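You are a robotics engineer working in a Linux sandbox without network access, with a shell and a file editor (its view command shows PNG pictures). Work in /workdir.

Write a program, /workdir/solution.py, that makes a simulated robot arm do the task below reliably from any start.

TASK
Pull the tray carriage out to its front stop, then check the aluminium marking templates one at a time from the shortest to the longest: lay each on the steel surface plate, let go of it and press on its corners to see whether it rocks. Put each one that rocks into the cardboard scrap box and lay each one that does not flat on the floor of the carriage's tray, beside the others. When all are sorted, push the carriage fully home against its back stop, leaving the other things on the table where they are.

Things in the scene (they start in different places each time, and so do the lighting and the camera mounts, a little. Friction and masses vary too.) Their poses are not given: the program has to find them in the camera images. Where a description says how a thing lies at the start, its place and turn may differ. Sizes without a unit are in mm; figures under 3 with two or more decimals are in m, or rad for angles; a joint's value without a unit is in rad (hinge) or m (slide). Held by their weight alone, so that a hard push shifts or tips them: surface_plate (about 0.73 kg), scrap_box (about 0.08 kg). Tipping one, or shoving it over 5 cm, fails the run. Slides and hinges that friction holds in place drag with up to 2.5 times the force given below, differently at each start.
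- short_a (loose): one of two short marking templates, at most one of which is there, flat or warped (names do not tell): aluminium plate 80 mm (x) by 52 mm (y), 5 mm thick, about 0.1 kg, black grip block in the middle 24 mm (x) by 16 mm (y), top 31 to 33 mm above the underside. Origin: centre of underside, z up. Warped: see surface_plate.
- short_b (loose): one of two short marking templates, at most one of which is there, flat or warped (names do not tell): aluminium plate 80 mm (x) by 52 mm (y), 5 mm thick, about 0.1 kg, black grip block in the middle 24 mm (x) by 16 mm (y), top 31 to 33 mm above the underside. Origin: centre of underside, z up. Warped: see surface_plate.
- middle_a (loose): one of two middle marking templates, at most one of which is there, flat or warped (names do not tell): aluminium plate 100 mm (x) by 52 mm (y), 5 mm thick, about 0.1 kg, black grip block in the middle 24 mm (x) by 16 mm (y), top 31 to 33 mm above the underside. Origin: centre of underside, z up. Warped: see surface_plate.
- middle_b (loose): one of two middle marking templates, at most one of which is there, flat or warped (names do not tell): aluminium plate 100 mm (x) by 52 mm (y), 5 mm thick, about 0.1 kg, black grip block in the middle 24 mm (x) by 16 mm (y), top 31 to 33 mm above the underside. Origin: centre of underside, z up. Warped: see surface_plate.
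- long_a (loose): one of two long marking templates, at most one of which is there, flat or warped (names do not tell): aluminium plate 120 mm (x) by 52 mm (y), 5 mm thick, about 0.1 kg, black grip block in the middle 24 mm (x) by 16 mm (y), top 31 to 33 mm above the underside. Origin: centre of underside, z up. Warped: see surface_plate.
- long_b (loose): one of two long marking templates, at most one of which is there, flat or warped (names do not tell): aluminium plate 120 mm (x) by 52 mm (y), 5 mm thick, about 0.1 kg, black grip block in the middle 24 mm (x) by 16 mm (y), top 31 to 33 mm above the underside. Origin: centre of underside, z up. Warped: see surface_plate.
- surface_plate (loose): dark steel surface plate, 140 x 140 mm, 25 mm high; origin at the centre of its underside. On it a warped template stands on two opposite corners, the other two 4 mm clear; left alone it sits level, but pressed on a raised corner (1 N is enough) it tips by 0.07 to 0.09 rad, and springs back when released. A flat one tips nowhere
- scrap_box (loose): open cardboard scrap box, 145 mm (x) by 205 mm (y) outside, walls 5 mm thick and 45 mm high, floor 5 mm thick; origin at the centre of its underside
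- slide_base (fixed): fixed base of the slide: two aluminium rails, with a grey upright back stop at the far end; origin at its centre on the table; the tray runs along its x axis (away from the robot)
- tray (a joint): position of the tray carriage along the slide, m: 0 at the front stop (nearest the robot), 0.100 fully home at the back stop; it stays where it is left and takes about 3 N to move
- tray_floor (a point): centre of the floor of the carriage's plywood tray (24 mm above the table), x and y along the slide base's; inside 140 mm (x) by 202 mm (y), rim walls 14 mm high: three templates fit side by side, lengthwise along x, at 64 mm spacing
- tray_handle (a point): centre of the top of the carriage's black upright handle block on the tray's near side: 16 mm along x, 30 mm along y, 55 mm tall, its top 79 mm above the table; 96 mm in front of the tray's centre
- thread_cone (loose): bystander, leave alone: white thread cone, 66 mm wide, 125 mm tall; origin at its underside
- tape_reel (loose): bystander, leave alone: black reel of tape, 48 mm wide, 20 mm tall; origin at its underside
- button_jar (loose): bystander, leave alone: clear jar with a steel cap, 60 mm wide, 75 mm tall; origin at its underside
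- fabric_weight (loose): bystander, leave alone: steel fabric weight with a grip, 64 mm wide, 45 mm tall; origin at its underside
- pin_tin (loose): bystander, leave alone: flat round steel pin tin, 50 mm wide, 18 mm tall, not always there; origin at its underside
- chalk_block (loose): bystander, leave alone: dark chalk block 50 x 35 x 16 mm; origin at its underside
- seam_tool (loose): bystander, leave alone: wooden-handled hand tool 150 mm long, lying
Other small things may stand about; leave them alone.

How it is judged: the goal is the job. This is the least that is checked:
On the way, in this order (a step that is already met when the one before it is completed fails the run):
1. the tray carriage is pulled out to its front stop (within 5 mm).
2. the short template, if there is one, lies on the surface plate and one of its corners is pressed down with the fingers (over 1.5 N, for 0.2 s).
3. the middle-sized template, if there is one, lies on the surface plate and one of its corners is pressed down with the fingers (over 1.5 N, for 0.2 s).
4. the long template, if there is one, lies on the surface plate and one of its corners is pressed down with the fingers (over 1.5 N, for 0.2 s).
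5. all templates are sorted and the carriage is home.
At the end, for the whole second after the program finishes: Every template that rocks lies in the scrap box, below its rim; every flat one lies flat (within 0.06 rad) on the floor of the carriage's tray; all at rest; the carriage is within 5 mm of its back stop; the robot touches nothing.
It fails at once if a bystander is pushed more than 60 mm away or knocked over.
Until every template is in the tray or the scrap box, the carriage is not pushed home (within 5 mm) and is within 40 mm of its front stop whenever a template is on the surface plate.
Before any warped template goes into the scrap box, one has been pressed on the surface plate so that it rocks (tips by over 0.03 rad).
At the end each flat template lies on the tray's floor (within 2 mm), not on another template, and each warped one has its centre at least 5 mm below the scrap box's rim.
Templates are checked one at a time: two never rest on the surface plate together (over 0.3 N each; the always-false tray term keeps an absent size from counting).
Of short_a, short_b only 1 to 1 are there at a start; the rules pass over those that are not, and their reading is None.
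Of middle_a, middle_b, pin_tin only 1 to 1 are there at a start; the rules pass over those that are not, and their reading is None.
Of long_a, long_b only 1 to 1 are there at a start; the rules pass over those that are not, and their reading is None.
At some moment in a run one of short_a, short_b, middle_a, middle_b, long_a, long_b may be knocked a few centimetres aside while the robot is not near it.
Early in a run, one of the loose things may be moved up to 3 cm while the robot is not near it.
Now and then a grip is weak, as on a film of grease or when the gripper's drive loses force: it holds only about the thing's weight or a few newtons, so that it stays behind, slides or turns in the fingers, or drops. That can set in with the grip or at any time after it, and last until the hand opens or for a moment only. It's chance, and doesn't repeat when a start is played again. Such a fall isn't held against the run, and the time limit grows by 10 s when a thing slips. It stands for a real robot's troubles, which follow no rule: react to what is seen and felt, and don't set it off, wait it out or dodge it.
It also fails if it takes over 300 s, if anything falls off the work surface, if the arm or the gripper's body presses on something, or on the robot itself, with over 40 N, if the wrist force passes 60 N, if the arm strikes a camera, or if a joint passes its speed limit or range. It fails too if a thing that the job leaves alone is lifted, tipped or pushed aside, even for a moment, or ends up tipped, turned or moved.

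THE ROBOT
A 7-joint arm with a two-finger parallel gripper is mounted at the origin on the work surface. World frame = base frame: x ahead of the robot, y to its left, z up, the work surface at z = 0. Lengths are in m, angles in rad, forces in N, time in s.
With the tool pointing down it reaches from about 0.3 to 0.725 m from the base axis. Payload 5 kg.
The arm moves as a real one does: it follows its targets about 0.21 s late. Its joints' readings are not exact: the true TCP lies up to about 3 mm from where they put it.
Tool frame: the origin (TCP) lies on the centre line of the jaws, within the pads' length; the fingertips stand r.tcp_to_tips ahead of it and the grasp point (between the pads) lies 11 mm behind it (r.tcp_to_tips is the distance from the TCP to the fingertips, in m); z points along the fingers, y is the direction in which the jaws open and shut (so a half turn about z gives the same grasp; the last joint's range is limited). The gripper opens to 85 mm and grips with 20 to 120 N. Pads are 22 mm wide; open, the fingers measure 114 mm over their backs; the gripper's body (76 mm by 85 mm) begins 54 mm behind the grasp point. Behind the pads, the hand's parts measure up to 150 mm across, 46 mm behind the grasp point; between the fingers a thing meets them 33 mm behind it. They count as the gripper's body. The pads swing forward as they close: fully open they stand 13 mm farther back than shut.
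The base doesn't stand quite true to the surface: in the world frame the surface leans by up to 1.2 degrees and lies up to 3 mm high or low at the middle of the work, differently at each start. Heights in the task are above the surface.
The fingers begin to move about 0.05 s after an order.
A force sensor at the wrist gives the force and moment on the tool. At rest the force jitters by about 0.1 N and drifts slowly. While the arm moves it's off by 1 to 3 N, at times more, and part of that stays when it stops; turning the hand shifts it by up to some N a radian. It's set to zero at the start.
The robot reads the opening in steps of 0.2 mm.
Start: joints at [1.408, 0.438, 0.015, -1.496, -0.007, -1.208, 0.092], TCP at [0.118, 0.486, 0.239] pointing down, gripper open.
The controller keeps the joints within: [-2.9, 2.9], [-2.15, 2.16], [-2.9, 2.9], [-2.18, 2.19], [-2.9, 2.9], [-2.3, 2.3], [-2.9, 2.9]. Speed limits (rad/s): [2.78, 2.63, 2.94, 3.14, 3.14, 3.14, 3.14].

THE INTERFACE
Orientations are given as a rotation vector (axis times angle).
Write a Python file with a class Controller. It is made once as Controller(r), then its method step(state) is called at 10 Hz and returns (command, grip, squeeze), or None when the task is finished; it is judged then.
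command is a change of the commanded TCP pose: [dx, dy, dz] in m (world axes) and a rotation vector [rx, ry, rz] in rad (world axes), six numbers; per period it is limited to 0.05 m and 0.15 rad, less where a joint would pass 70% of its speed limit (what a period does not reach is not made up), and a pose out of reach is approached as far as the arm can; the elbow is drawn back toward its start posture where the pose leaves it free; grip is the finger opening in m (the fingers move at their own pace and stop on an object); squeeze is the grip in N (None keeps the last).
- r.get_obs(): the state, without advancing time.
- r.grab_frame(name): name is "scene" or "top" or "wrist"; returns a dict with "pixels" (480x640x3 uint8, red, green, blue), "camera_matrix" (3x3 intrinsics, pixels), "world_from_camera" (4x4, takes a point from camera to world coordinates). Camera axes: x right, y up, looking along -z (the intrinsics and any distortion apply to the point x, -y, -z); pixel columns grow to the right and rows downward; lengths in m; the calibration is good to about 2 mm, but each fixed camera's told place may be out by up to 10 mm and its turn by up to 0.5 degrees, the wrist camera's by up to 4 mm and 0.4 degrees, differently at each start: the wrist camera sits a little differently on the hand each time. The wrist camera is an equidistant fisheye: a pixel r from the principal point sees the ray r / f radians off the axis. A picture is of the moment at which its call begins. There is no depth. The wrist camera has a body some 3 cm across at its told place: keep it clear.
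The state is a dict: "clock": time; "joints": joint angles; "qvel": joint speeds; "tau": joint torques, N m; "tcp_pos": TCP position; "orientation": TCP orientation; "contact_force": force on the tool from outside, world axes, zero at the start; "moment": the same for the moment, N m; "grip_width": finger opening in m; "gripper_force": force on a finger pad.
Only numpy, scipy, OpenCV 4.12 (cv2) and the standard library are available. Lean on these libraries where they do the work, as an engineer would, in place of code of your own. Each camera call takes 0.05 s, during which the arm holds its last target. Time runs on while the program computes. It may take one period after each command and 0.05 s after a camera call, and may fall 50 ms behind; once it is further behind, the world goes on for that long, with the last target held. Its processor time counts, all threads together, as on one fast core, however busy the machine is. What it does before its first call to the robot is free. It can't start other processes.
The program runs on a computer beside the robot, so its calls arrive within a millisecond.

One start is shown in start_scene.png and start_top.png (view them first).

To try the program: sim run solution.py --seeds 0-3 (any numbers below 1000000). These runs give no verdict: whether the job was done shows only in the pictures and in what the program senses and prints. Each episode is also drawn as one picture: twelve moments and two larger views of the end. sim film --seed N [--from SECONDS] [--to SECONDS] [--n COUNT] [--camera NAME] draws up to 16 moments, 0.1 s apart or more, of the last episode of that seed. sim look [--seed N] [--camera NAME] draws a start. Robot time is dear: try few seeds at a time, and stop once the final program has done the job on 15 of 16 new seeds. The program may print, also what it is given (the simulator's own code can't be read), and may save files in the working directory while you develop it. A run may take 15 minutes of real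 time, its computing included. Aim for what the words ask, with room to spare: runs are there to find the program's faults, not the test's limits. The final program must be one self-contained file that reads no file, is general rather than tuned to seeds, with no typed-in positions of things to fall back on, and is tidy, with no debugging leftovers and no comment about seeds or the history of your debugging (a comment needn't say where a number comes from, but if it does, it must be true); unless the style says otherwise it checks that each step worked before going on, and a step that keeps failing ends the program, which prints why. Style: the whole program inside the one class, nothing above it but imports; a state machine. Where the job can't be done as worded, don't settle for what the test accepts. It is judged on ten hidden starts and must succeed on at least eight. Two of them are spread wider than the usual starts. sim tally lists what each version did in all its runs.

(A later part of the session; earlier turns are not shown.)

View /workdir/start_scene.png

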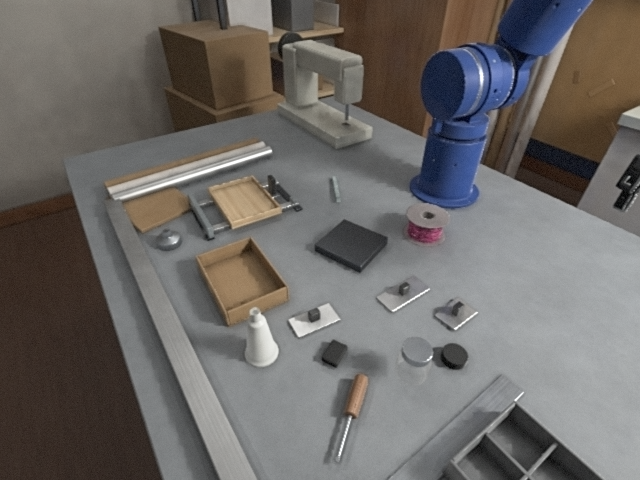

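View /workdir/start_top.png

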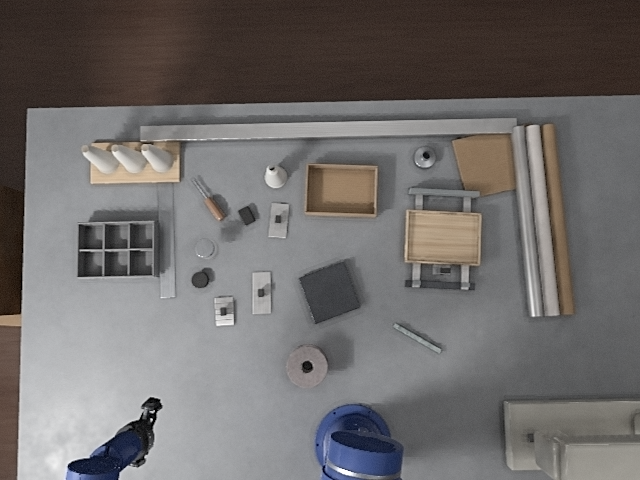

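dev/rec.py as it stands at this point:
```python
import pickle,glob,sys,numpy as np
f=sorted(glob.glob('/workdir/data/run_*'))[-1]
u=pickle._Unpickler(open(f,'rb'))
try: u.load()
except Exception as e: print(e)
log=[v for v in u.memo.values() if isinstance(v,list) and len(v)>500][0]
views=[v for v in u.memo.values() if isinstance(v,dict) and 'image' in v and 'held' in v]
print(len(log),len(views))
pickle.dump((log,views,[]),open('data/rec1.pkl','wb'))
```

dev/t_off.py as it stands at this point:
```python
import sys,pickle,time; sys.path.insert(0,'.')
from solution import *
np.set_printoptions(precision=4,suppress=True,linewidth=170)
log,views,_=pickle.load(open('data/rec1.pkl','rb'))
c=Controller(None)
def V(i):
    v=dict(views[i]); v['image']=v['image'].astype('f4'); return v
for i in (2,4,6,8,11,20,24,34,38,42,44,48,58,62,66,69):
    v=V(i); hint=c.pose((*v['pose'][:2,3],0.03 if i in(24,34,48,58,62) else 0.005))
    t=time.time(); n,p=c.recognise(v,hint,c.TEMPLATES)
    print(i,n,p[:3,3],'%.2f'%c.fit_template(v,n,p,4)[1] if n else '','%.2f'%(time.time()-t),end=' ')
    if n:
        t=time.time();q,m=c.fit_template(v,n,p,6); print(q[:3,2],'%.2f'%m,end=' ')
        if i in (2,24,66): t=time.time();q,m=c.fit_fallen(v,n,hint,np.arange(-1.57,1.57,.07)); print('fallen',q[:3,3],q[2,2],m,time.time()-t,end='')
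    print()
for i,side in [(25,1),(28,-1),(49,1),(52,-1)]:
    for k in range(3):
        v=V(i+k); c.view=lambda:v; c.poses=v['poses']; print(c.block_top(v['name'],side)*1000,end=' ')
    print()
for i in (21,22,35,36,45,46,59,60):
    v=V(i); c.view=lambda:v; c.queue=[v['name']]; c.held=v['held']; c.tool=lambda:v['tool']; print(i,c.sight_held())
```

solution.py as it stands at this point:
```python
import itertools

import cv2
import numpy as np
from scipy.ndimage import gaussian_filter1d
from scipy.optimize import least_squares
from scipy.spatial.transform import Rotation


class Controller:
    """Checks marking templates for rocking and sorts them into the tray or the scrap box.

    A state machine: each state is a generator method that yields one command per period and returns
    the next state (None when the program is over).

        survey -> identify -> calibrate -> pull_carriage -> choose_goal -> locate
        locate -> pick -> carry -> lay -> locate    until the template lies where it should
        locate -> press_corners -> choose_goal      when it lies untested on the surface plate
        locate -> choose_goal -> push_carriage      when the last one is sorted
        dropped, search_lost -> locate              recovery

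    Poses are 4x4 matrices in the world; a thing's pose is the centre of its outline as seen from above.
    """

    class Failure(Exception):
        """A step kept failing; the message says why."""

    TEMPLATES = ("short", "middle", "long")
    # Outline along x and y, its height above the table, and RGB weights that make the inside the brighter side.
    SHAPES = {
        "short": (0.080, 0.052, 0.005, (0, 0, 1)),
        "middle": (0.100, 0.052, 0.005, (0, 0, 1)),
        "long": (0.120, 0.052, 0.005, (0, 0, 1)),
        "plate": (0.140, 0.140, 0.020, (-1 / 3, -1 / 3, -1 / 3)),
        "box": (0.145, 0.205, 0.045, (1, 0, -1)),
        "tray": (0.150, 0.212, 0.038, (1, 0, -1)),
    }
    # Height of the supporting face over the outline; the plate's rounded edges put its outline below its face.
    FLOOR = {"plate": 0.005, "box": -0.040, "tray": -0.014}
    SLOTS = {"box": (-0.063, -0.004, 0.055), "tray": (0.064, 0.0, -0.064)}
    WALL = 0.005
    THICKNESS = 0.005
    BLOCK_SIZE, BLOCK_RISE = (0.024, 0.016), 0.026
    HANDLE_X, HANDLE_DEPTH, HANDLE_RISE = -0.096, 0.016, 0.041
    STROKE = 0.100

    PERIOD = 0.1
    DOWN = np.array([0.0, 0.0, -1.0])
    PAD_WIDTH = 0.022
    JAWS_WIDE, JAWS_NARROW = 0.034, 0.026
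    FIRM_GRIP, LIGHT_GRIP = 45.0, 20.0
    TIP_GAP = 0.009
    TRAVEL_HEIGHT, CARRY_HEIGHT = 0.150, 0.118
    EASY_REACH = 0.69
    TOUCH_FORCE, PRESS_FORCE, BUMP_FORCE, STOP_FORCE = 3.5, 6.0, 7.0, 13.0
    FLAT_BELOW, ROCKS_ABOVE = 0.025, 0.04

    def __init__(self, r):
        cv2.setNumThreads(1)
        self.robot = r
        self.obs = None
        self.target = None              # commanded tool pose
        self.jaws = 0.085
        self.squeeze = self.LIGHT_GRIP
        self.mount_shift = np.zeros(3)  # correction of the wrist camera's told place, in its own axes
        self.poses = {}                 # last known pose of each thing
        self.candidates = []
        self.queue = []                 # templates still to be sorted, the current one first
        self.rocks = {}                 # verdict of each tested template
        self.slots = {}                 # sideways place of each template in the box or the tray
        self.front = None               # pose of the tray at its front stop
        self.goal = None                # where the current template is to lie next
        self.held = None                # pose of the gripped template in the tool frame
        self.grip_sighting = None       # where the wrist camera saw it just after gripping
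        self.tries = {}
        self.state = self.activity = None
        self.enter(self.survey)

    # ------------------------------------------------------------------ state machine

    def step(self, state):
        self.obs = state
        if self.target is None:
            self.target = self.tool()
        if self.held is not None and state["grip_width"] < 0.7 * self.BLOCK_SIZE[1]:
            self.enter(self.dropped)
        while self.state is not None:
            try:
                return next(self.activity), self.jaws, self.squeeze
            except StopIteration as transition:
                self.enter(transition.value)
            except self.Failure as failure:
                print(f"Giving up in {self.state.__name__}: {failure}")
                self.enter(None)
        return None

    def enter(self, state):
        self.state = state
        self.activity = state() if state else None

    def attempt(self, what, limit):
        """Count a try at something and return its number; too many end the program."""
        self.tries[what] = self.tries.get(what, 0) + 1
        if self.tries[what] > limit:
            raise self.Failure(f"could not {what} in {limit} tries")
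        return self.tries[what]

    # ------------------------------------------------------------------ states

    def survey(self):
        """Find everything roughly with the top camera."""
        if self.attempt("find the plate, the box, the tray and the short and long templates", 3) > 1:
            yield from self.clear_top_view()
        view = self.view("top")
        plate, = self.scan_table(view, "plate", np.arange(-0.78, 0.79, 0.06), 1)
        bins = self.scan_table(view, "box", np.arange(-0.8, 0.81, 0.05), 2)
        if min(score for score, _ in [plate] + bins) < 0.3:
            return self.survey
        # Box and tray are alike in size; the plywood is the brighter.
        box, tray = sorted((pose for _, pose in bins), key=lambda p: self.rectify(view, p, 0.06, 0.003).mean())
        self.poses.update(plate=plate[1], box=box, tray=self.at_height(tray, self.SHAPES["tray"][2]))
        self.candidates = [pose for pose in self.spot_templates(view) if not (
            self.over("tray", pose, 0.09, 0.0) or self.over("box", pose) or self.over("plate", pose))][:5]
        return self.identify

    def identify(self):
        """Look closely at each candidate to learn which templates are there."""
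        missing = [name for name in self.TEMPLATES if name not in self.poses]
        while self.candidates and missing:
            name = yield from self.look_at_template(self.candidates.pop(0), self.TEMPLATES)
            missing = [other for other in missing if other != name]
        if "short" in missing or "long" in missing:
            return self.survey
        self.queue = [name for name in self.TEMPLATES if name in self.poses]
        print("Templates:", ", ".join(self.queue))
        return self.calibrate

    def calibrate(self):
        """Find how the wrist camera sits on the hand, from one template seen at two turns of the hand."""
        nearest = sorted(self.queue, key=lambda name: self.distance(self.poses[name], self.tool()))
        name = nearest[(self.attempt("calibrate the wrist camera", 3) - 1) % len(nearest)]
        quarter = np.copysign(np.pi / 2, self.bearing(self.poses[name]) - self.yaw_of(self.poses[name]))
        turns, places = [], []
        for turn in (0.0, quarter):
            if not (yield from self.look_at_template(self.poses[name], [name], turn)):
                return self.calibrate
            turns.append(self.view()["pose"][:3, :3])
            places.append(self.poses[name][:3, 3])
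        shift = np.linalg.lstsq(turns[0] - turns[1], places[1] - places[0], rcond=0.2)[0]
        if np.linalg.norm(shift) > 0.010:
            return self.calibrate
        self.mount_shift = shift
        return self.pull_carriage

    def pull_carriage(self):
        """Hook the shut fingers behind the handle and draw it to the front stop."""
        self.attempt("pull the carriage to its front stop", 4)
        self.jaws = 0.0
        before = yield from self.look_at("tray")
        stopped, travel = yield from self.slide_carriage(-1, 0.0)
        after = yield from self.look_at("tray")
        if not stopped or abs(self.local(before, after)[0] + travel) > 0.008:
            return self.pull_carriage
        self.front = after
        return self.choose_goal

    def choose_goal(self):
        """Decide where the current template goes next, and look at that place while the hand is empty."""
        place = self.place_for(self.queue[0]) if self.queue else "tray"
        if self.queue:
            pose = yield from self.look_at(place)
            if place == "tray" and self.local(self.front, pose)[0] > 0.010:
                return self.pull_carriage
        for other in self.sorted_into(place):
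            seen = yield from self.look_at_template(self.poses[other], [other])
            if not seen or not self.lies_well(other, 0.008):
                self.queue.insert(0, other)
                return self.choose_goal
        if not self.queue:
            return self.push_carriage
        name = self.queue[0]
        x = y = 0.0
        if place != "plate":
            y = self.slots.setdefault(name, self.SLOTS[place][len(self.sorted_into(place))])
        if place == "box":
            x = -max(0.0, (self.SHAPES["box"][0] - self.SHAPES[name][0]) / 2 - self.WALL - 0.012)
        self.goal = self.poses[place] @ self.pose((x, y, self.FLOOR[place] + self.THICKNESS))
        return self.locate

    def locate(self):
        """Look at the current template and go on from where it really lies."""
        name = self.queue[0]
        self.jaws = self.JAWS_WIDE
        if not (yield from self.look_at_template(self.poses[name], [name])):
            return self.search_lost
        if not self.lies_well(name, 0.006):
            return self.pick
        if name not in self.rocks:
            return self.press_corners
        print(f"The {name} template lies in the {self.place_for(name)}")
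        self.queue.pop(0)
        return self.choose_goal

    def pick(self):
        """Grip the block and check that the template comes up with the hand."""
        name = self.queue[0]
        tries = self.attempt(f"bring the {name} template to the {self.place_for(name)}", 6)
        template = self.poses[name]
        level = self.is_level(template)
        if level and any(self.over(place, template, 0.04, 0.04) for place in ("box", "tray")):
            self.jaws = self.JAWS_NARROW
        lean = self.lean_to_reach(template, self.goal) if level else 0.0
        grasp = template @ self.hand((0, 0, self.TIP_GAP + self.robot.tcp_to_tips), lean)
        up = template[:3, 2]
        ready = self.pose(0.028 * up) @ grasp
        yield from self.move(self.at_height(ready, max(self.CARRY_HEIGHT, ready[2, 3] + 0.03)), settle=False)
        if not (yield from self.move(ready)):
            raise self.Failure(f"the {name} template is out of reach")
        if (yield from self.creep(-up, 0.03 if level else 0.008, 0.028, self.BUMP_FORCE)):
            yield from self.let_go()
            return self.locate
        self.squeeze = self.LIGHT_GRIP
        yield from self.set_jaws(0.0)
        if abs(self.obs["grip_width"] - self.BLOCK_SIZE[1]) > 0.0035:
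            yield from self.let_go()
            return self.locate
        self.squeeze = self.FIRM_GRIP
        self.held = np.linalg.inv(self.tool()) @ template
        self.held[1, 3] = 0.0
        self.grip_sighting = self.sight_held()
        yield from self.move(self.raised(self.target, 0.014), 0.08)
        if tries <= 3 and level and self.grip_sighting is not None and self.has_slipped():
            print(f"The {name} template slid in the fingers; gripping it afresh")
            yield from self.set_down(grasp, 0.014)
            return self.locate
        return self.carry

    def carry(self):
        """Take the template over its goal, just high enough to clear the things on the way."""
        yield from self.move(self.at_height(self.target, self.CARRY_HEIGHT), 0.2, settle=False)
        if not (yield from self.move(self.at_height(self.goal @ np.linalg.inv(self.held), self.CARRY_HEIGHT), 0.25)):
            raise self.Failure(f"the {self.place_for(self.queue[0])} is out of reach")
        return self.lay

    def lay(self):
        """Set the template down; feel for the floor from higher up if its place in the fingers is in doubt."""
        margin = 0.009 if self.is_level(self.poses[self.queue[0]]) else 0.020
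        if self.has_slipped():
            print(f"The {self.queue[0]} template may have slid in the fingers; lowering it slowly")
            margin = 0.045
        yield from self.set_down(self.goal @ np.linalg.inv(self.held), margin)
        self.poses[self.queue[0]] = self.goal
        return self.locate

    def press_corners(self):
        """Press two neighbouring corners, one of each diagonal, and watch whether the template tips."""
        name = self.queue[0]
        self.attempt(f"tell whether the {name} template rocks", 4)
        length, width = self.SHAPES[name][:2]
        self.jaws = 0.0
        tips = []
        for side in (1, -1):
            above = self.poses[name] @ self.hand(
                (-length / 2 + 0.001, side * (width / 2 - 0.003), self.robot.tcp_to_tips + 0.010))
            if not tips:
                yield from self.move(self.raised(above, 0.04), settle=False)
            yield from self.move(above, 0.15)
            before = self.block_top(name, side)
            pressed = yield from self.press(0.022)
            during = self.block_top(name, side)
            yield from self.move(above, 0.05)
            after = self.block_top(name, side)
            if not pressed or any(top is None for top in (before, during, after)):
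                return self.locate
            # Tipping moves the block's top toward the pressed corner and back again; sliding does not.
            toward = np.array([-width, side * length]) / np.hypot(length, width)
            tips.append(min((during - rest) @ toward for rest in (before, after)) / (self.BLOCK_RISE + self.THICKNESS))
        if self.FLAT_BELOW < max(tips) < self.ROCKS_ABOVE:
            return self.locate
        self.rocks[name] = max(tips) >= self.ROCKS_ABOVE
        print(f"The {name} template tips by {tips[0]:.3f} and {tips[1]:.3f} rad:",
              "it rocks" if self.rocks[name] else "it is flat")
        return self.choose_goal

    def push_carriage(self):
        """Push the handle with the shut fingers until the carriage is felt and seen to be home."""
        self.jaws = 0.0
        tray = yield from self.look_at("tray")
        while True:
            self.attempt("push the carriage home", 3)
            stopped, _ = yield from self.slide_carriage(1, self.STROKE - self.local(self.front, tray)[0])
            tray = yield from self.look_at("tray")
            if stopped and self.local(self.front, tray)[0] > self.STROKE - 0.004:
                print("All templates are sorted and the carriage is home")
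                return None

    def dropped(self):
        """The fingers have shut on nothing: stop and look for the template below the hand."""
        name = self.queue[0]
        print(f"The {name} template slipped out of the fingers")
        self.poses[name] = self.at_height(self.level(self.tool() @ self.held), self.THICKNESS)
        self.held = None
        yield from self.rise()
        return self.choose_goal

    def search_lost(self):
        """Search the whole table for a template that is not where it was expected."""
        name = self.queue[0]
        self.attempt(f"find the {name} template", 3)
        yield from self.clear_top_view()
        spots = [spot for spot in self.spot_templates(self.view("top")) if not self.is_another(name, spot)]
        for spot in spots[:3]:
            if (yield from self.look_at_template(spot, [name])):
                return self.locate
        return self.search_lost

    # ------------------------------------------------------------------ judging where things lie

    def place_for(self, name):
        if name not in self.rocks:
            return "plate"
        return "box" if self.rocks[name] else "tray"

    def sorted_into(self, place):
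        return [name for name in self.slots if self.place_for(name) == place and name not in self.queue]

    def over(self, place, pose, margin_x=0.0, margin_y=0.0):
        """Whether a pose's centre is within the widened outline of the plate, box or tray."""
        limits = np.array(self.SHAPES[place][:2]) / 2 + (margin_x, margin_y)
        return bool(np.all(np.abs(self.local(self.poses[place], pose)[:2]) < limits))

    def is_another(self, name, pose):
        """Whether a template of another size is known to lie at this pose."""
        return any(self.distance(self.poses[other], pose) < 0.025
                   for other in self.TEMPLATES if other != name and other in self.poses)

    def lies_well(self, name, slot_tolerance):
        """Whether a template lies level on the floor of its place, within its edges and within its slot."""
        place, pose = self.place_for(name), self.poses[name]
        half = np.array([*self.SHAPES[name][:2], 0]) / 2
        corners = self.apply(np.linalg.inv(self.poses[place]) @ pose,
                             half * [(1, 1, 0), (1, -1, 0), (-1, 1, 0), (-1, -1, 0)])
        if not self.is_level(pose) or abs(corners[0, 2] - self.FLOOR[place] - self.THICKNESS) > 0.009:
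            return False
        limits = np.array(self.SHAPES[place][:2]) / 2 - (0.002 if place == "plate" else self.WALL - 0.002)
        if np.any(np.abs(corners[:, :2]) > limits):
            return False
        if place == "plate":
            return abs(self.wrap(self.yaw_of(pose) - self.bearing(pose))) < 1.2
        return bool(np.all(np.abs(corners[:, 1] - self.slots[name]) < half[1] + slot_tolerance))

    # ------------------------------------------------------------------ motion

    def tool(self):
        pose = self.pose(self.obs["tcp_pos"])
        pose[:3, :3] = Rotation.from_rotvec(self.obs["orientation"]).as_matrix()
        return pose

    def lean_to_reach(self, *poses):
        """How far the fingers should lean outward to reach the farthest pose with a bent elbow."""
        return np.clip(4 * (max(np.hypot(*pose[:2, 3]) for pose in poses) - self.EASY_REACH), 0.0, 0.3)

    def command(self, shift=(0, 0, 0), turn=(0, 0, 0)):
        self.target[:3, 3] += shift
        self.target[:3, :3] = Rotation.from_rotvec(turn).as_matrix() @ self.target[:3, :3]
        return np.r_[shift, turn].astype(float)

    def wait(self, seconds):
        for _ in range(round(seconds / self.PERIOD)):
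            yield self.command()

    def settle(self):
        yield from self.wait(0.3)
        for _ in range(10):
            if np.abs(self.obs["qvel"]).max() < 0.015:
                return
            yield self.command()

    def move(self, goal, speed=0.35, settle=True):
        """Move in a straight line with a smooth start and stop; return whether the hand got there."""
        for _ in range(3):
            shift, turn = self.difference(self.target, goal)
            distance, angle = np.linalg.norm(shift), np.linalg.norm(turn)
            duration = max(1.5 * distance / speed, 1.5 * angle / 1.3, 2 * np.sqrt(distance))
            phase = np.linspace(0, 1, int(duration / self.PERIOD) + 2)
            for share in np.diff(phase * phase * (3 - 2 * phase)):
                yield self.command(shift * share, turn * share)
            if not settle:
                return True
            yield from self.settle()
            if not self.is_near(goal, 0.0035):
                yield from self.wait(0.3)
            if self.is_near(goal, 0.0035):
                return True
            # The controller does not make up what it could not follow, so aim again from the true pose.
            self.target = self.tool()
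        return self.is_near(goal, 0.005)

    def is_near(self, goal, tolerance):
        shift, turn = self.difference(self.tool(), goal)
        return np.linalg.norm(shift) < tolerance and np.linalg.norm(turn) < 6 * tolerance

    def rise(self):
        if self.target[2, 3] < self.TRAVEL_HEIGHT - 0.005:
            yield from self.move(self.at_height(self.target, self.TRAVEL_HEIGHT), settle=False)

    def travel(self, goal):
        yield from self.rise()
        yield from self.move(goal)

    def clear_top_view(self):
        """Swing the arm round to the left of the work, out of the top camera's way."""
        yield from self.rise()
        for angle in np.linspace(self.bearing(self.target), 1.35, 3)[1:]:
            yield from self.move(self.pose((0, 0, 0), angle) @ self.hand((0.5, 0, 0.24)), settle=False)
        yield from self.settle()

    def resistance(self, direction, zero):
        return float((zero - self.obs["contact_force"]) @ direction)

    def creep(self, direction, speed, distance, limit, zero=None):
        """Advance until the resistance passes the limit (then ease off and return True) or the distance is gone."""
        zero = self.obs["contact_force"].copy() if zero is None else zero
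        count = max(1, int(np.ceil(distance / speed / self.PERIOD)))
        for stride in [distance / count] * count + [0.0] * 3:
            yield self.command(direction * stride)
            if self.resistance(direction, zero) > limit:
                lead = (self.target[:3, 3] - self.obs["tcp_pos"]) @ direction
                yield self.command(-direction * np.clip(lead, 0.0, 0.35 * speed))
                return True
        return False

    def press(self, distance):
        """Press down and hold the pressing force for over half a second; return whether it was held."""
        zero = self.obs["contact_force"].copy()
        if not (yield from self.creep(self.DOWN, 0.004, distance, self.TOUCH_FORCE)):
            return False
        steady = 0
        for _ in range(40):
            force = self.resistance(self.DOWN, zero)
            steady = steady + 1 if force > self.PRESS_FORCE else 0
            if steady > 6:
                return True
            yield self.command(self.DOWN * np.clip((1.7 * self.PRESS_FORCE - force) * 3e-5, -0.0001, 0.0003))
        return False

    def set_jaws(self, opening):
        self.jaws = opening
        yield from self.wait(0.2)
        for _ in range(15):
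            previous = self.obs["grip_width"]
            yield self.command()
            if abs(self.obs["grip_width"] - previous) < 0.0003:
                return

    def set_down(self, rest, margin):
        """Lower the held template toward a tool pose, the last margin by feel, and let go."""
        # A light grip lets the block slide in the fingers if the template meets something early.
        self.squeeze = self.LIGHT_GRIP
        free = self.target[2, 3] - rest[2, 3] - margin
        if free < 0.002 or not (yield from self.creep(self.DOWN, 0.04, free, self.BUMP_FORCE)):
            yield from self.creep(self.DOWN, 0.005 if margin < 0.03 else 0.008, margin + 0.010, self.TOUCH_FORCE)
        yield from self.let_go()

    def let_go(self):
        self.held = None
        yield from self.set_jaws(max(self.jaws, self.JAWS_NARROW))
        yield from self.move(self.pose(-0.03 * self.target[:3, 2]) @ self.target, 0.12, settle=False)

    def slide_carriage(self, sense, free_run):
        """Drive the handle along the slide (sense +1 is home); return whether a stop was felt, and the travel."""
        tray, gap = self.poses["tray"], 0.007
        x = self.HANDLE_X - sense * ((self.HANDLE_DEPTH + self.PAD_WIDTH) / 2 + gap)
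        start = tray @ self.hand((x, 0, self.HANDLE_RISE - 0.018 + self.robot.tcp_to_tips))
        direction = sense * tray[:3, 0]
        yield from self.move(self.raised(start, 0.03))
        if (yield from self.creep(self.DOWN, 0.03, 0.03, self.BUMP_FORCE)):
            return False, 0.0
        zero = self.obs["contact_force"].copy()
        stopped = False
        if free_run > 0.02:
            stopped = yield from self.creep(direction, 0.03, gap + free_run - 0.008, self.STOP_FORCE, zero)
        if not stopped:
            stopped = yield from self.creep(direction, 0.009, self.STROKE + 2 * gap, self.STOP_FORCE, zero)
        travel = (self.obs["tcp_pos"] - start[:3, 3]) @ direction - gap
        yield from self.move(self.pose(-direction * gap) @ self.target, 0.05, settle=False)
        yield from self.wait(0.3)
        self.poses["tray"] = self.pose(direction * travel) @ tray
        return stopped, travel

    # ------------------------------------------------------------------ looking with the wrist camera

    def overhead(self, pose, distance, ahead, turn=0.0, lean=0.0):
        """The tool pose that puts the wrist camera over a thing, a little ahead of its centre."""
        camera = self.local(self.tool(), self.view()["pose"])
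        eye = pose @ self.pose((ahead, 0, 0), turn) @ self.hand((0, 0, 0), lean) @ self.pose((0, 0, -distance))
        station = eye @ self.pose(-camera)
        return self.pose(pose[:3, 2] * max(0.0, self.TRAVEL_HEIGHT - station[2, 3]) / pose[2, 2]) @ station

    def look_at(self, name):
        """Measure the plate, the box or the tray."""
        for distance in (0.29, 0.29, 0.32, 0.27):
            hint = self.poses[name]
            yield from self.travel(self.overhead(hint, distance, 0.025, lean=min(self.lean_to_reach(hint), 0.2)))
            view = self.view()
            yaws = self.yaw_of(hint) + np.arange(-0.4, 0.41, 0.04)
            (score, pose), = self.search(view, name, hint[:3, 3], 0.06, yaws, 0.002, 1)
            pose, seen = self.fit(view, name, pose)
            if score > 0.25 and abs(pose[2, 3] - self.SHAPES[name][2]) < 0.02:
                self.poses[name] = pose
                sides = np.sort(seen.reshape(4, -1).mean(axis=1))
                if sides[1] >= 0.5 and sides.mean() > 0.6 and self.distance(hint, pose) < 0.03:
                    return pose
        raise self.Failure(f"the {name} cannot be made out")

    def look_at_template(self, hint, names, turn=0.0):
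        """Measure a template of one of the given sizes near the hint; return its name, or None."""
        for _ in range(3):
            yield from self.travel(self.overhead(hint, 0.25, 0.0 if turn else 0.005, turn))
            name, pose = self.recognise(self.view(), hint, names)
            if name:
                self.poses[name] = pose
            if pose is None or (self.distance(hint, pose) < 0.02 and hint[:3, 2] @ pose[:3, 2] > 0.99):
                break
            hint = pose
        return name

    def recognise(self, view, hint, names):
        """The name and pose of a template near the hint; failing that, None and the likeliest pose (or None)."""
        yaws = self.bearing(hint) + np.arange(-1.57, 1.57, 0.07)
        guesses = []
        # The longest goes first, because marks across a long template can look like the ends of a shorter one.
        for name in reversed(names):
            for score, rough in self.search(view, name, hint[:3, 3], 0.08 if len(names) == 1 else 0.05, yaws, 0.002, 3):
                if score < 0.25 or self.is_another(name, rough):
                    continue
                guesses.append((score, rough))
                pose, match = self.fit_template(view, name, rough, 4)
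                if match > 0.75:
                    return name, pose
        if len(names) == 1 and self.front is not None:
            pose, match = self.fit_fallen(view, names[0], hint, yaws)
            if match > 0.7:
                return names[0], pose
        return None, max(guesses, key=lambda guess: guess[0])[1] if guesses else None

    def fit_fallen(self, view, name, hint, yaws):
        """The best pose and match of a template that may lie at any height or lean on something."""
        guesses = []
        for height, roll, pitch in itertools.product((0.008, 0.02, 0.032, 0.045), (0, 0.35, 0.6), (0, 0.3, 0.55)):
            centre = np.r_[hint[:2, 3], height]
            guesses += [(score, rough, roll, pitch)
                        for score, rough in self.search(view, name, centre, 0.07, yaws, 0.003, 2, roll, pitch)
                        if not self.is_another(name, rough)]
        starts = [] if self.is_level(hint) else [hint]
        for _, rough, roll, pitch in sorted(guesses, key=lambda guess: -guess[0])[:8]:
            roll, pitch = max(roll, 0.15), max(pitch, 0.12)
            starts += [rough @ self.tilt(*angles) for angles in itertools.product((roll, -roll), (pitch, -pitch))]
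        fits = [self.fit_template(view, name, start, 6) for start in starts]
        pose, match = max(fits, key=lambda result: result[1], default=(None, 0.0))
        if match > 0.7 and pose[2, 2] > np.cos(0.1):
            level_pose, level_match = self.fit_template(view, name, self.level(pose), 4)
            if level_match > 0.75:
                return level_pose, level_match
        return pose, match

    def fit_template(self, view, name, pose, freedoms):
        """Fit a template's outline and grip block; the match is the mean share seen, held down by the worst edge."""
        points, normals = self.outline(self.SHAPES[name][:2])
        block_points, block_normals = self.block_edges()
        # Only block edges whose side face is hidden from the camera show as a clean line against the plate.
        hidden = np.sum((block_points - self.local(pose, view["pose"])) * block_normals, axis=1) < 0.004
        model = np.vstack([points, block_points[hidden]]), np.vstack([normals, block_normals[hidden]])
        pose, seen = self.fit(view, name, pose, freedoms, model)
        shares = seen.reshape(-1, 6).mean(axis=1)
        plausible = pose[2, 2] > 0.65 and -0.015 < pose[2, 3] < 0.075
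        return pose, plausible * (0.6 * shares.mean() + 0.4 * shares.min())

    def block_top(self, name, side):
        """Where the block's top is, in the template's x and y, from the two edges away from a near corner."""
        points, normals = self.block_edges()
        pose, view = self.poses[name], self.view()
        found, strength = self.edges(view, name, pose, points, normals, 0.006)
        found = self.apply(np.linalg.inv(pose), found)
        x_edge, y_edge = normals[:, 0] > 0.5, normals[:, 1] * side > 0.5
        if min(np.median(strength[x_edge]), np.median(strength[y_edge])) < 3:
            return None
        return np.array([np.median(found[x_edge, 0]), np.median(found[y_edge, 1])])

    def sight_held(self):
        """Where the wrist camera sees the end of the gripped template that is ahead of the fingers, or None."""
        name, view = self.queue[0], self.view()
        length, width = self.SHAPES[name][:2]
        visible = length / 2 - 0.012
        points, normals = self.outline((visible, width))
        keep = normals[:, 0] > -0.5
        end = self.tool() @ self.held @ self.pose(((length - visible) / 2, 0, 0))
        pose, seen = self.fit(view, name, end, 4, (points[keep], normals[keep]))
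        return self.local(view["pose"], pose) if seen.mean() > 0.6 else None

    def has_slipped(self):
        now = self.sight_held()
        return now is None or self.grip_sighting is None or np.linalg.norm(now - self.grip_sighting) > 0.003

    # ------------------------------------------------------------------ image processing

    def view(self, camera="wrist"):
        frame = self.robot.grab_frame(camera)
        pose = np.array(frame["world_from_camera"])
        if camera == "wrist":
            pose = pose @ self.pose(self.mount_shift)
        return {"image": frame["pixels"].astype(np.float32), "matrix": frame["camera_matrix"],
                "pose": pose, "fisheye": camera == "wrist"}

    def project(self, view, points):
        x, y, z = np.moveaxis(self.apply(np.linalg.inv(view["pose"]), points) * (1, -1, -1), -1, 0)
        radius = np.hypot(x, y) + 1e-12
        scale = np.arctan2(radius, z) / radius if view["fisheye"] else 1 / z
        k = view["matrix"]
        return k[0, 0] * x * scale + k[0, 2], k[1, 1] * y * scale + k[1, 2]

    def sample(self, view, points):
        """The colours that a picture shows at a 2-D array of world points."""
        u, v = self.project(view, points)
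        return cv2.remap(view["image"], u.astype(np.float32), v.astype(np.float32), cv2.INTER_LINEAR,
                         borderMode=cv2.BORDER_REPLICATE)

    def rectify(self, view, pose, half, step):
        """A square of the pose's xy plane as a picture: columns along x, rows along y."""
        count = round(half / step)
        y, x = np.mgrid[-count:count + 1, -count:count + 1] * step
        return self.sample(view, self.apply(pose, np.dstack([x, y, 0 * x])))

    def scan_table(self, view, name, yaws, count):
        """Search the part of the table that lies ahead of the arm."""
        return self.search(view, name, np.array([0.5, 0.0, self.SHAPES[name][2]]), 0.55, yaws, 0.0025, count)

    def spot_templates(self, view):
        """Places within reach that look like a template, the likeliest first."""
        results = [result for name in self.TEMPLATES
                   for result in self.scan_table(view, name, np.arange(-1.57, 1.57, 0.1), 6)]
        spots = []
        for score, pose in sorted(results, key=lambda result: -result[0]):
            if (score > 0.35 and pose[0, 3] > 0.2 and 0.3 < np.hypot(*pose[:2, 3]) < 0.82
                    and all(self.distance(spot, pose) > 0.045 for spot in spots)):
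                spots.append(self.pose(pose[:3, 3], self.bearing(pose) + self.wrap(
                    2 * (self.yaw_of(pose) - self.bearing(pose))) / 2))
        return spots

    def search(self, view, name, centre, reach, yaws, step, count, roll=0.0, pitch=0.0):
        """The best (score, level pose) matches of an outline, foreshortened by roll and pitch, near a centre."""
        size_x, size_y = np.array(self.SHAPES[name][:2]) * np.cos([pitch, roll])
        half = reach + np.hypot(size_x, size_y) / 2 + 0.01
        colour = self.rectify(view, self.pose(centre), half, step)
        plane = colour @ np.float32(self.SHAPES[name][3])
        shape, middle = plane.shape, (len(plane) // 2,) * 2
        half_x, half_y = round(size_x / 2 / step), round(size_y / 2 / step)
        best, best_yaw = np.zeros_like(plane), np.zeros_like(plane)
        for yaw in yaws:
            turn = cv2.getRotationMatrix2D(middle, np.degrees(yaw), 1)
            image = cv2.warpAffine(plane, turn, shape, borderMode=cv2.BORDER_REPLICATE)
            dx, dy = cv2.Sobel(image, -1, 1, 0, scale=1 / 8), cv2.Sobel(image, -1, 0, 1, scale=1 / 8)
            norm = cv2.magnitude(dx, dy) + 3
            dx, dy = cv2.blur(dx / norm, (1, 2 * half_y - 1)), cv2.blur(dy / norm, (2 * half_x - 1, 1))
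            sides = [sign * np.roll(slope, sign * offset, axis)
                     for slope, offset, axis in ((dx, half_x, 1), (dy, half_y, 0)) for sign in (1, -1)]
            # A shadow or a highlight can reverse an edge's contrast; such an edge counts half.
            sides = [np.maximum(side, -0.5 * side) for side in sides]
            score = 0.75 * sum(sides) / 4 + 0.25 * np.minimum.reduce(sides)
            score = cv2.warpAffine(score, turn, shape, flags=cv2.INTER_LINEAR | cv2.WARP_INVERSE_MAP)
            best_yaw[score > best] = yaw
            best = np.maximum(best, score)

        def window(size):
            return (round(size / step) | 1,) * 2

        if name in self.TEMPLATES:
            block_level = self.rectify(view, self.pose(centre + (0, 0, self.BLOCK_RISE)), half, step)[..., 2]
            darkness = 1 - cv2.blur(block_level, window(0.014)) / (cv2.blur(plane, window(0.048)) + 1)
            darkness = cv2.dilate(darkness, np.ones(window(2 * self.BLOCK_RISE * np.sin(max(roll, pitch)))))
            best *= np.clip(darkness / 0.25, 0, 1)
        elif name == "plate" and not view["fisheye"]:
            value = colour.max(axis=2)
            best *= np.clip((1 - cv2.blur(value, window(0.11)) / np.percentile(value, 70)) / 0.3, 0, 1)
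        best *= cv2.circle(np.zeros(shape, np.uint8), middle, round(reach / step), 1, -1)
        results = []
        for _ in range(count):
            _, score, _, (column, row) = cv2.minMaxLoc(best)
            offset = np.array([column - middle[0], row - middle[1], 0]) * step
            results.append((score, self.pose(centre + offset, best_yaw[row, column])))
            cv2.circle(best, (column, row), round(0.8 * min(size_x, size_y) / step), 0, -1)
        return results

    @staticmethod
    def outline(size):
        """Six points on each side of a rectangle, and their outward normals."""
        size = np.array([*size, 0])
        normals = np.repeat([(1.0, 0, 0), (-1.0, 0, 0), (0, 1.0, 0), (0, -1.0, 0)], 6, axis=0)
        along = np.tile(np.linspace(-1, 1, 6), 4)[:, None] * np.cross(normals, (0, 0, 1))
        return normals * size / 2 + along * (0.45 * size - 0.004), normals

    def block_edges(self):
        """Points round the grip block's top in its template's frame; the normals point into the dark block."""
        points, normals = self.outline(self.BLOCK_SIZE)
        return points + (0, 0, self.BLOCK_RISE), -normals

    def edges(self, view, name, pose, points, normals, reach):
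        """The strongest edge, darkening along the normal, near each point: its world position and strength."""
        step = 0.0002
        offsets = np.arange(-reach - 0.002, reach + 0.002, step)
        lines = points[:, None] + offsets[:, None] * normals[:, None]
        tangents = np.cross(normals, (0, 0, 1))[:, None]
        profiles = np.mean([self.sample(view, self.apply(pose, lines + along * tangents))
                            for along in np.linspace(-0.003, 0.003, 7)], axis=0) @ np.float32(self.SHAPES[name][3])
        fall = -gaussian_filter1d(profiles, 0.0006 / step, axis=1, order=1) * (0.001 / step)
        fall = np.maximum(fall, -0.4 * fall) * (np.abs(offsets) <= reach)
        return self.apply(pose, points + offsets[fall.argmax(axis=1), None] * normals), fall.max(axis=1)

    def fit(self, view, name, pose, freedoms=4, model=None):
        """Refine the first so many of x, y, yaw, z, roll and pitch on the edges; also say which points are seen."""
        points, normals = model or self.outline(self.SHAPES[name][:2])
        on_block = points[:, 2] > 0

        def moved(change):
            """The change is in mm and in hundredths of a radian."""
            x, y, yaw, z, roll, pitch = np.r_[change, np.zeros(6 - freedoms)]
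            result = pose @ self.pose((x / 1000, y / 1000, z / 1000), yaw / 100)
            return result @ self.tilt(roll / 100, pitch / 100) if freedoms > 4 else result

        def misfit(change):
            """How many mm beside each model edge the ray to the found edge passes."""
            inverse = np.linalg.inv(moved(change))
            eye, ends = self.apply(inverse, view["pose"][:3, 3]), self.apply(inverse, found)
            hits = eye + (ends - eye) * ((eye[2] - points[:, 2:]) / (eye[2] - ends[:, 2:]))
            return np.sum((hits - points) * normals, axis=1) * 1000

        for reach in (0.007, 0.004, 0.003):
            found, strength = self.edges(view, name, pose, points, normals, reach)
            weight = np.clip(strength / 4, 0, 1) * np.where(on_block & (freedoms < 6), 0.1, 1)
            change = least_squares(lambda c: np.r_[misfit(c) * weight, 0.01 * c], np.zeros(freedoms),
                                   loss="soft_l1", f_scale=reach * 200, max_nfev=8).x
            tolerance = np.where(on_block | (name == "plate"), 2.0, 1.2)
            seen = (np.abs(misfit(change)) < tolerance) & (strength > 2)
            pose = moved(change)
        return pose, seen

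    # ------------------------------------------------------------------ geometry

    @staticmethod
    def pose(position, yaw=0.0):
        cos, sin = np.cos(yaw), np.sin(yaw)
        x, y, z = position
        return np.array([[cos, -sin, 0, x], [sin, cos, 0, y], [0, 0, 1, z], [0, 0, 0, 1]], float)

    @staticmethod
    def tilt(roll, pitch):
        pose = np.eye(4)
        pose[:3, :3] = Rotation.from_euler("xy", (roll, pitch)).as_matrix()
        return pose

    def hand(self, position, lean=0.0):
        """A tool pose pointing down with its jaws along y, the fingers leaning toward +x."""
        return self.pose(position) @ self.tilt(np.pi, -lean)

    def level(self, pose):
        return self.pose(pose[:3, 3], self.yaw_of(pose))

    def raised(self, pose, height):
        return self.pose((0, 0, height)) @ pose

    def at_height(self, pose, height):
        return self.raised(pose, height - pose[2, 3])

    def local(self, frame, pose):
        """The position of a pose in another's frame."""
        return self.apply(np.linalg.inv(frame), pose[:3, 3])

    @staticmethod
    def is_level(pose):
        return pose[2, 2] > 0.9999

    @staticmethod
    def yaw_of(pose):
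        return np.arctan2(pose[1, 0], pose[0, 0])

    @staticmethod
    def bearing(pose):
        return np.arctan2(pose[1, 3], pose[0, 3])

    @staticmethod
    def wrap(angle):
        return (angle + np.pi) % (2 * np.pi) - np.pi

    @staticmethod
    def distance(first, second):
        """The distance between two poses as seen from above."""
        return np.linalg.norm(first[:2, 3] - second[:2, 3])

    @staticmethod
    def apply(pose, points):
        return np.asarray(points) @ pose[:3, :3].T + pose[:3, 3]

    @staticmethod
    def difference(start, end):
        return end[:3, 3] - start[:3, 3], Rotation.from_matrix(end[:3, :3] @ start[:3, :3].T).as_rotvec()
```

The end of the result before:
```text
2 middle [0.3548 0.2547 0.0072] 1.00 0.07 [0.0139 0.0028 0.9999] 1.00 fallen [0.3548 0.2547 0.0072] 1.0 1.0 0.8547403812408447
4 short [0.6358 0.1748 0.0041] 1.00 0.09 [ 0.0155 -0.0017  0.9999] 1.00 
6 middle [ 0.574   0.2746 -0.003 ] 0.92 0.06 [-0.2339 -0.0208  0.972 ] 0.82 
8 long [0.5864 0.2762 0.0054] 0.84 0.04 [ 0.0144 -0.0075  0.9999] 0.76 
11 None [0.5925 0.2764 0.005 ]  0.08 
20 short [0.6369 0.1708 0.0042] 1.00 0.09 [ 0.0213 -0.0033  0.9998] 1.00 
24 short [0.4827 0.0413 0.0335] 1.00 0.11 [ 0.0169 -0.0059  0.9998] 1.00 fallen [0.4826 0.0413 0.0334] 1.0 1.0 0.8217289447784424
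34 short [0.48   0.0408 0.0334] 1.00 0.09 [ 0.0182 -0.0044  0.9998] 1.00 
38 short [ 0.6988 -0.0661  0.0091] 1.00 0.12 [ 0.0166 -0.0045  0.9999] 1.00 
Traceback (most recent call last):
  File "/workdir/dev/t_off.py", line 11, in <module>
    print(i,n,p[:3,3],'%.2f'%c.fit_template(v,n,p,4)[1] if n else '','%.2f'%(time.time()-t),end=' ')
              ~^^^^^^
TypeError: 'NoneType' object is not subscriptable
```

```bash
cd /workdir; cat > dev/t_b.py <<'E'
import sys,pickle,time; sys.path.insert(0,'.')
from solution import *
np.set_printoptions(precision=1,suppress=True,linewidth=170)
log,views,_=pickle.load(open('data/rec1.pkl','rb'))
c=Controller(None); out=[]
for i,p in ((6,(.5863,.2762,.0054,.096)),(11,(.5926,.2758,.0047,.096)),(66,(.5893,.273,.0053,.096)),(48,(.4816,.0414,.0306,.215))):
    v=dict(views[i]); v['image']=v['image'].astype('f4')
    P=c.pose(p[:3],p[3]); print(c.local(P,v['pose'])*1000)
    im=np.ascontiguousarray(c.rectify(v,c.raised(P,.026),.03,.0001)[...,::-1]).astype('u1')
    pts,n=c.block_edges(); f,s=c.edges(v,'long',P,pts,n,.007); f=c.apply(np.linalg.inv(P),f)
    for a in f: cv2.circle(im,(int(a[0]*1e4+300),int(a[1]*1e4+300)),3,(0,0,255),-1)
    cv2.rectangle(im,(180,220),(420,380),(0,255,0))
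    out.append(im)
cv2.imwrite('m1.png',np.vstack([np.hstack(out[:2]),np.hstack(out[2:])]))
E
python3 dev/t_b.py
```

View /workdir/m1.png

```text
[  8.1   9.9 280.3]
[ -6.    1.2 281.5]
[ 11.5   1.3 281.8]
[  8.2  -0.3 255. ]
```

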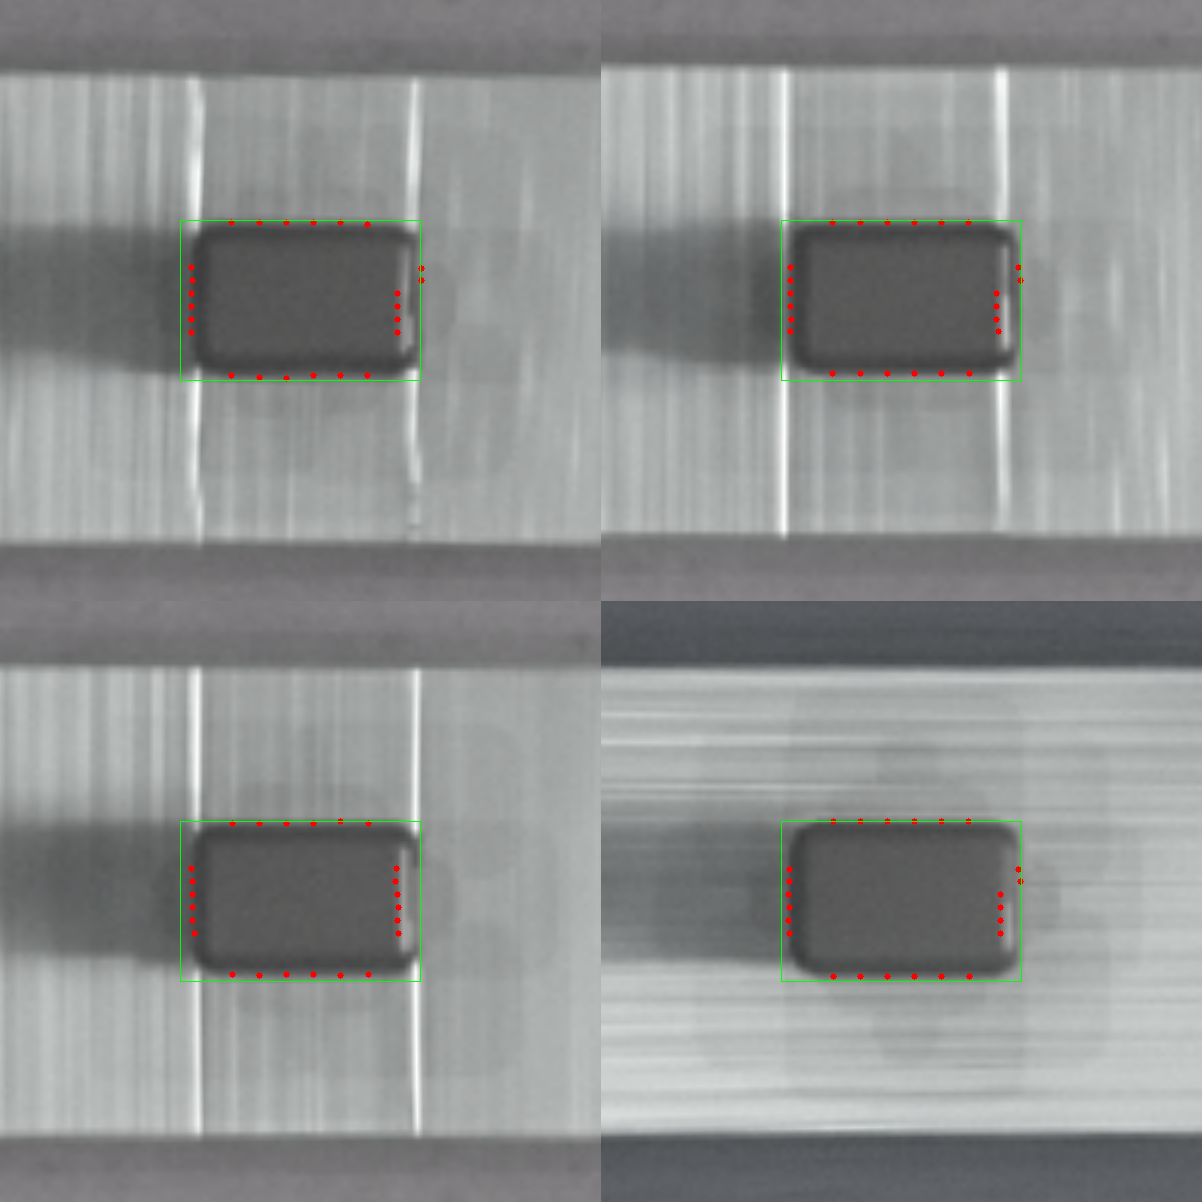

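```bash
cd /workdir; cat > dev/ed.py <<'E'
class Ed:
    def __init__(s): s.t=open('/workdir/solution.py').read()
    def rep(s,a,b):
        assert s.t.count(a)==1,(s.t.count(a),a); s.t=s.t.replace(a,b)
    def meth(s,name,new):
        i=s.t.index('    def %s('%name); import re
        m=re.search(r'\n\n    (def |@|# ---)',s.t[i:]); s.t=s.t[:i]+new.strip('\n')+s.t[i+m.start():]
    def save(s): open('/workdir/solution.py','w').write(s.t)
E
python3 - <<'E'
import sys; sys.path.insert(0,'dev')
from ed import Ed
e=Ed()
e.rep('''                pose, match = self.fit_template(view, name, rough, 4)
                if match > 0.75:''','''                pose, match = self.fit_template(view, name, rough)
                if match > self.GOOD_MATCH:''')
e.rep('''            if match > 0.7:
                return names[0], pose''','''            if match > self.GOOD_MATCH:
                return names[0], pose''')
e.rep('''    FLAT_BELOW, ROCKS_ABOVE = 0.025, 0.04
''','''    FLAT_BELOW, ROCKS_ABOVE = 0.025, 0.04
    LEVEL_BELOW = 0.12
    GOOD_MATCH = 0.78
''')
e.rep('''        fits = [self.fit_template(view, name, start, 6) for start in starts]
        pose, match = max(fits, key=lambda result: result[1], default=(None, 0.0))
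        if match > 0.7 and pose[2, 2] > np.cos(0.1):
            level_pose, level_match = self.fit_template(view, name, self.level(pose), 4)
            if level_match > 0.75:
                return level_pose, level_match
        return pose, match
''','''        fits = [self.fit_template(view, name, start) for start in starts]
        return max(fits, key=lambda result: result[1], default=(None, 0.0))
''')
e.meth('fit_template','''
    def fit_template(self, view, name, pose):
        """Fit a template's outline and grip block; return the pose and how well they match, from 0 to 1."""
        points, normals = self.outline(self.SHAPES[name][:2])
        # The block's edges are rounded, which makes its top look smaller, and it is darker than the plate.
        block_points, block_normals = self.outline(np.array(self.BLOCK_SIZE) - 0.002)
        block_points, block_normals = block_points + (0, 0, self.BLOCK_RISE), -block_normals
        # Only those edges whose side face is hidden from the camera show as a clean line.
        hidden = np.sum((block_points - self.local(pose, view["pose"])) * block_normals, axis=1) < 0.005
        model = np.vstack([points, block_points[hidden]]), np.vstack([normals, block_normals[hidden]])
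        pose, seen = self.fit(view, name, pose, 6, model)
        if pose[2, 2] > np.cos(self.LEVEL_BELOW):
            pose, seen = self.fit(view, name, self.level(pose), 4, model)
        if pose[2, 2] < 0.65 or not -0.015 < pose[2, 3] < 0.075 or self.runs_on(view, name, pose):
            return pose, 0.0
        sides = seen[:len(points)].reshape(4, -1).mean(axis=1)
        return pose, 0.4 * sides.mean() + 0.3 * sides.min() + 0.3 * seen[len(points):].mean()

    def runs_on(self, view, name, pose):
        """Whether both long sides of a fitted template go on past one of its ends."""
        length, width = self.SHAPES[name][:2]
        along = (-length / 2 - 0.009, length / 2 + 0.009, *np.linspace(-0.4, 0.4, 5) * length)
        points = np.array([(x, side * width / 2, 0) for side in (1, -1) for x in along])
        found, contrast = self.edges(view, name, pose, points, np.sign(points) * (0, 1, 0), 0.003)
        in_line = np.linalg.norm(found - self.apply(pose, points), axis=1).reshape(2, -1) < 0.0015
        contrast = contrast.reshape(2, -1)
        usual = np.median(contrast[:, 2:], axis=1, keepdims=True)
        return bool(np.any(np.all(in_line[:, :2] & (contrast[:, :2] * usual > 0.5 * usual ** 2), axis=0)))
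''')
e.meth('block_top','''
    def block_picture(self, name):
        """The surroundings of the grip block's top, rectified in the frame of the resting template."""
        top = self.raised(self.poses[name], self.BLOCK_RISE)
        return self.rectify(self.view(), top, 0.021, self.FINE_PIXEL).mean(axis=2)

    def block_shift(self, first, second):
        """How far the block's top has moved between two block pictures, or None if they do not match."""
        border_x, border_y = np.round((len(first) - (np.array(self.BLOCK_SIZE) + 0.004) / self.FINE_PIXEL) / 2).astype(int)
        patch = first[border_y:-border_y, border_x:-border_x]
        _, likeness, _, place = cv2.minMaxLoc(cv2.matchTemplate(second, patch, cv2.TM_CCOEFF_NORMED))
        return (np.array(place) - (border_x, border_y)) * self.FINE_PIXEL if likeness > 0.6 else None
''')
e.rep("    GOOD_MATCH = 0.78\n","    GOOD_MATCH = 0.78\n    FINE_PIXEL = 0.0001\n")
i=e.t.index('    def block_edges'); j=e.t.index('    def edges'); e.t=e.t[:i]+e.t[j:]
e.t=e.t.replace("self.block_top(name, side)","self.block_picture(name)")
e.rep('''            if not pressed or any(top is None for top in (before, during, after)):
''','''            shifts = [self.block_shift(rest, during) for rest in (before, after)]
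            if not pressed or any(shift is None for shift in shifts):
''')
e.rep("min((during - rest) @ toward for rest in (before, after))","min(shift @ toward for shift in shifts)")
e.rep('''its world position and strength."""''','''its world position and contrast."""''')
e.rep('''        fall = np.maximum(fall, -0.4 * fall) * (np.abs(offsets) <= reach)
        return self.apply(pose, points + offsets[fall.argmax(axis=1), None] * normals), fall.max(axis=1)
''','''        best = np.argmax(np.maximum(fall, -0.4 * fall) * (np.abs(offsets) <= reach), axis=1)
        return self.apply(pose, points + offsets[best, None] * normals), fall[np.arange(len(points)), best]
''')
e.rep('''            found, strength = self.edges(view, name, pose, points, normals, reach)
            weight''','''            found, contrast = self.edges(view, name, pose, points, normals, reach)
            strength = np.maximum(contrast, -0.4 * contrast)
            weight''')
e.save()
s=open('dev/t_off.py').read()
s=s.replace("print(i,n,p[:3,3],'%.2f'%c.fit_template(v,n,p,4)[1] if n else '','%.2f'%(time.time()-t),end=' ')","print(i,n,p[:3,3] if n else '','%.2f'%c.fit_template(v,n,p)[1] if n else '','%.2f'%(time.time()-t),[c.recognise(v,hint,[k])[0] for k in c.TEMPLATES],end=' ')")
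s=s.replace("        t=time.time();q,m=c.fit_template(v,n,p,6); print(q[:3,2],'%.2f'%m,end=' ')\n","")
s=s.replace("""    for k in range(3):
        v=V(i+k); c.view=lambda:v; c.poses=v['poses']; print(c.block_top(v['name'],side)*1000,end=' ')
""","""    P=[]
    for k in range(3):
        v=V(i+k); c.view=lambda:v; c.poses=v['poses']; P.append(c.block_picture(v['name']))
    print(c.block_shift(P[0],P[1])*1000,c.block_shift(P[2],P[1])*1000,[cv2.matchTemplate(P[1],P[k][110:-110,70:-70],cv2.TM_CCOEFF_NORMED).max() for k in (0,2)],end='')
""")
open('dev/t_off.py','w').write(s)
E
python3 dev/t_off.py
```

```text
2 middle [0.3548 0.2547 0.0071] 1.00 0.10 [None, 'middle', None] fallen [0.3548 0.2547 0.0071] 1.0 1.0 0.9924829006195068
4 short [0.6358 0.1749 0.0041] 1.00 0.13 ['short', None, None] 
6 long [0.5863 0.2761 0.0052] 1.00 0.06 [None, 'middle', 'long'] 
8 long [0.5864 0.2762 0.0053] 1.00 0.06 [None, 'middle', 'long'] 
11 long [0.5926 0.2758 0.0048] 1.00 0.06 [None, None, 'long'] 
20 short [0.6369 0.1707 0.0043] 1.00 0.13 ['short', None, None] 
24 short [0.4826 0.0413 0.0334] 1.00 0.17 ['short', None, None] fallen [0.4826 0.0413 0.0335] 1.0 1.0 0.8199303150177002
34 middle [0.4694 0.0386 0.0393] 0.82 0.09 ['short', 'middle', None] 
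38 short [ 0.6988 -0.0661  0.0094] 1.00 0.21 ['short', None, None] 
42 None   0.04 [None, 'middle', None] 
44 middle [0.3209 0.3091 0.0077] 1.00 0.09 [None, 'middle', None] 
48 long [0.4761 0.0401 0.0226] 0.85 0.05 [None, 'middle', 'long'] 
58 long [0.4866 0.0423 0.037 ] 0.83 0.04 [None, 'middle', 'long'] 
62 long [ 0.5093 -0.2072  0.0271] 0.87 0.07 [None, 'middle', 'long'] 
66 long [0.5893 0.2729 0.0054] 1.00 0.06 [None, 'middle', 'long'] fallen [0.5893 0.2729 0.0055] 1.0 1.0 1.0315372943878174
69 long [0.5893 0.2727 0.005 ] 1.00 0.06 [None, 'middle', 'long'] 
[-1.  -1.2] [ 0.7 -1.4] [np.float32(0.93115175), np.float32(0.92779696)]
[-1.9 -2.6] [-1.  -2.4] [np.float32(0.9550039), np.float32(0.9558113)]
[-0.2  0.1] [0.8 0. ] [np.float32(0.99007016), np.float32(0.9921661)]
[-0.3 -0.3] [0.2 0.1] [np.float32(0.9907542), np.float32(0.99053746)]
21 [-0.01   -0.0009 -0.1602]
22 [-0.0101 -0.0006 -0.1597]
35 [-0.0099 -0.0011 -0.1619]
36 [-0.0061 -0.0025 -0.1462]
45 [-0.01    0.0044 -0.1604]
46 [-0.01    0.0045 -0.1598]
59 [-0.01    0.0044 -0.1603]
60 [-0.0103  0.0045 -0.1632]
```

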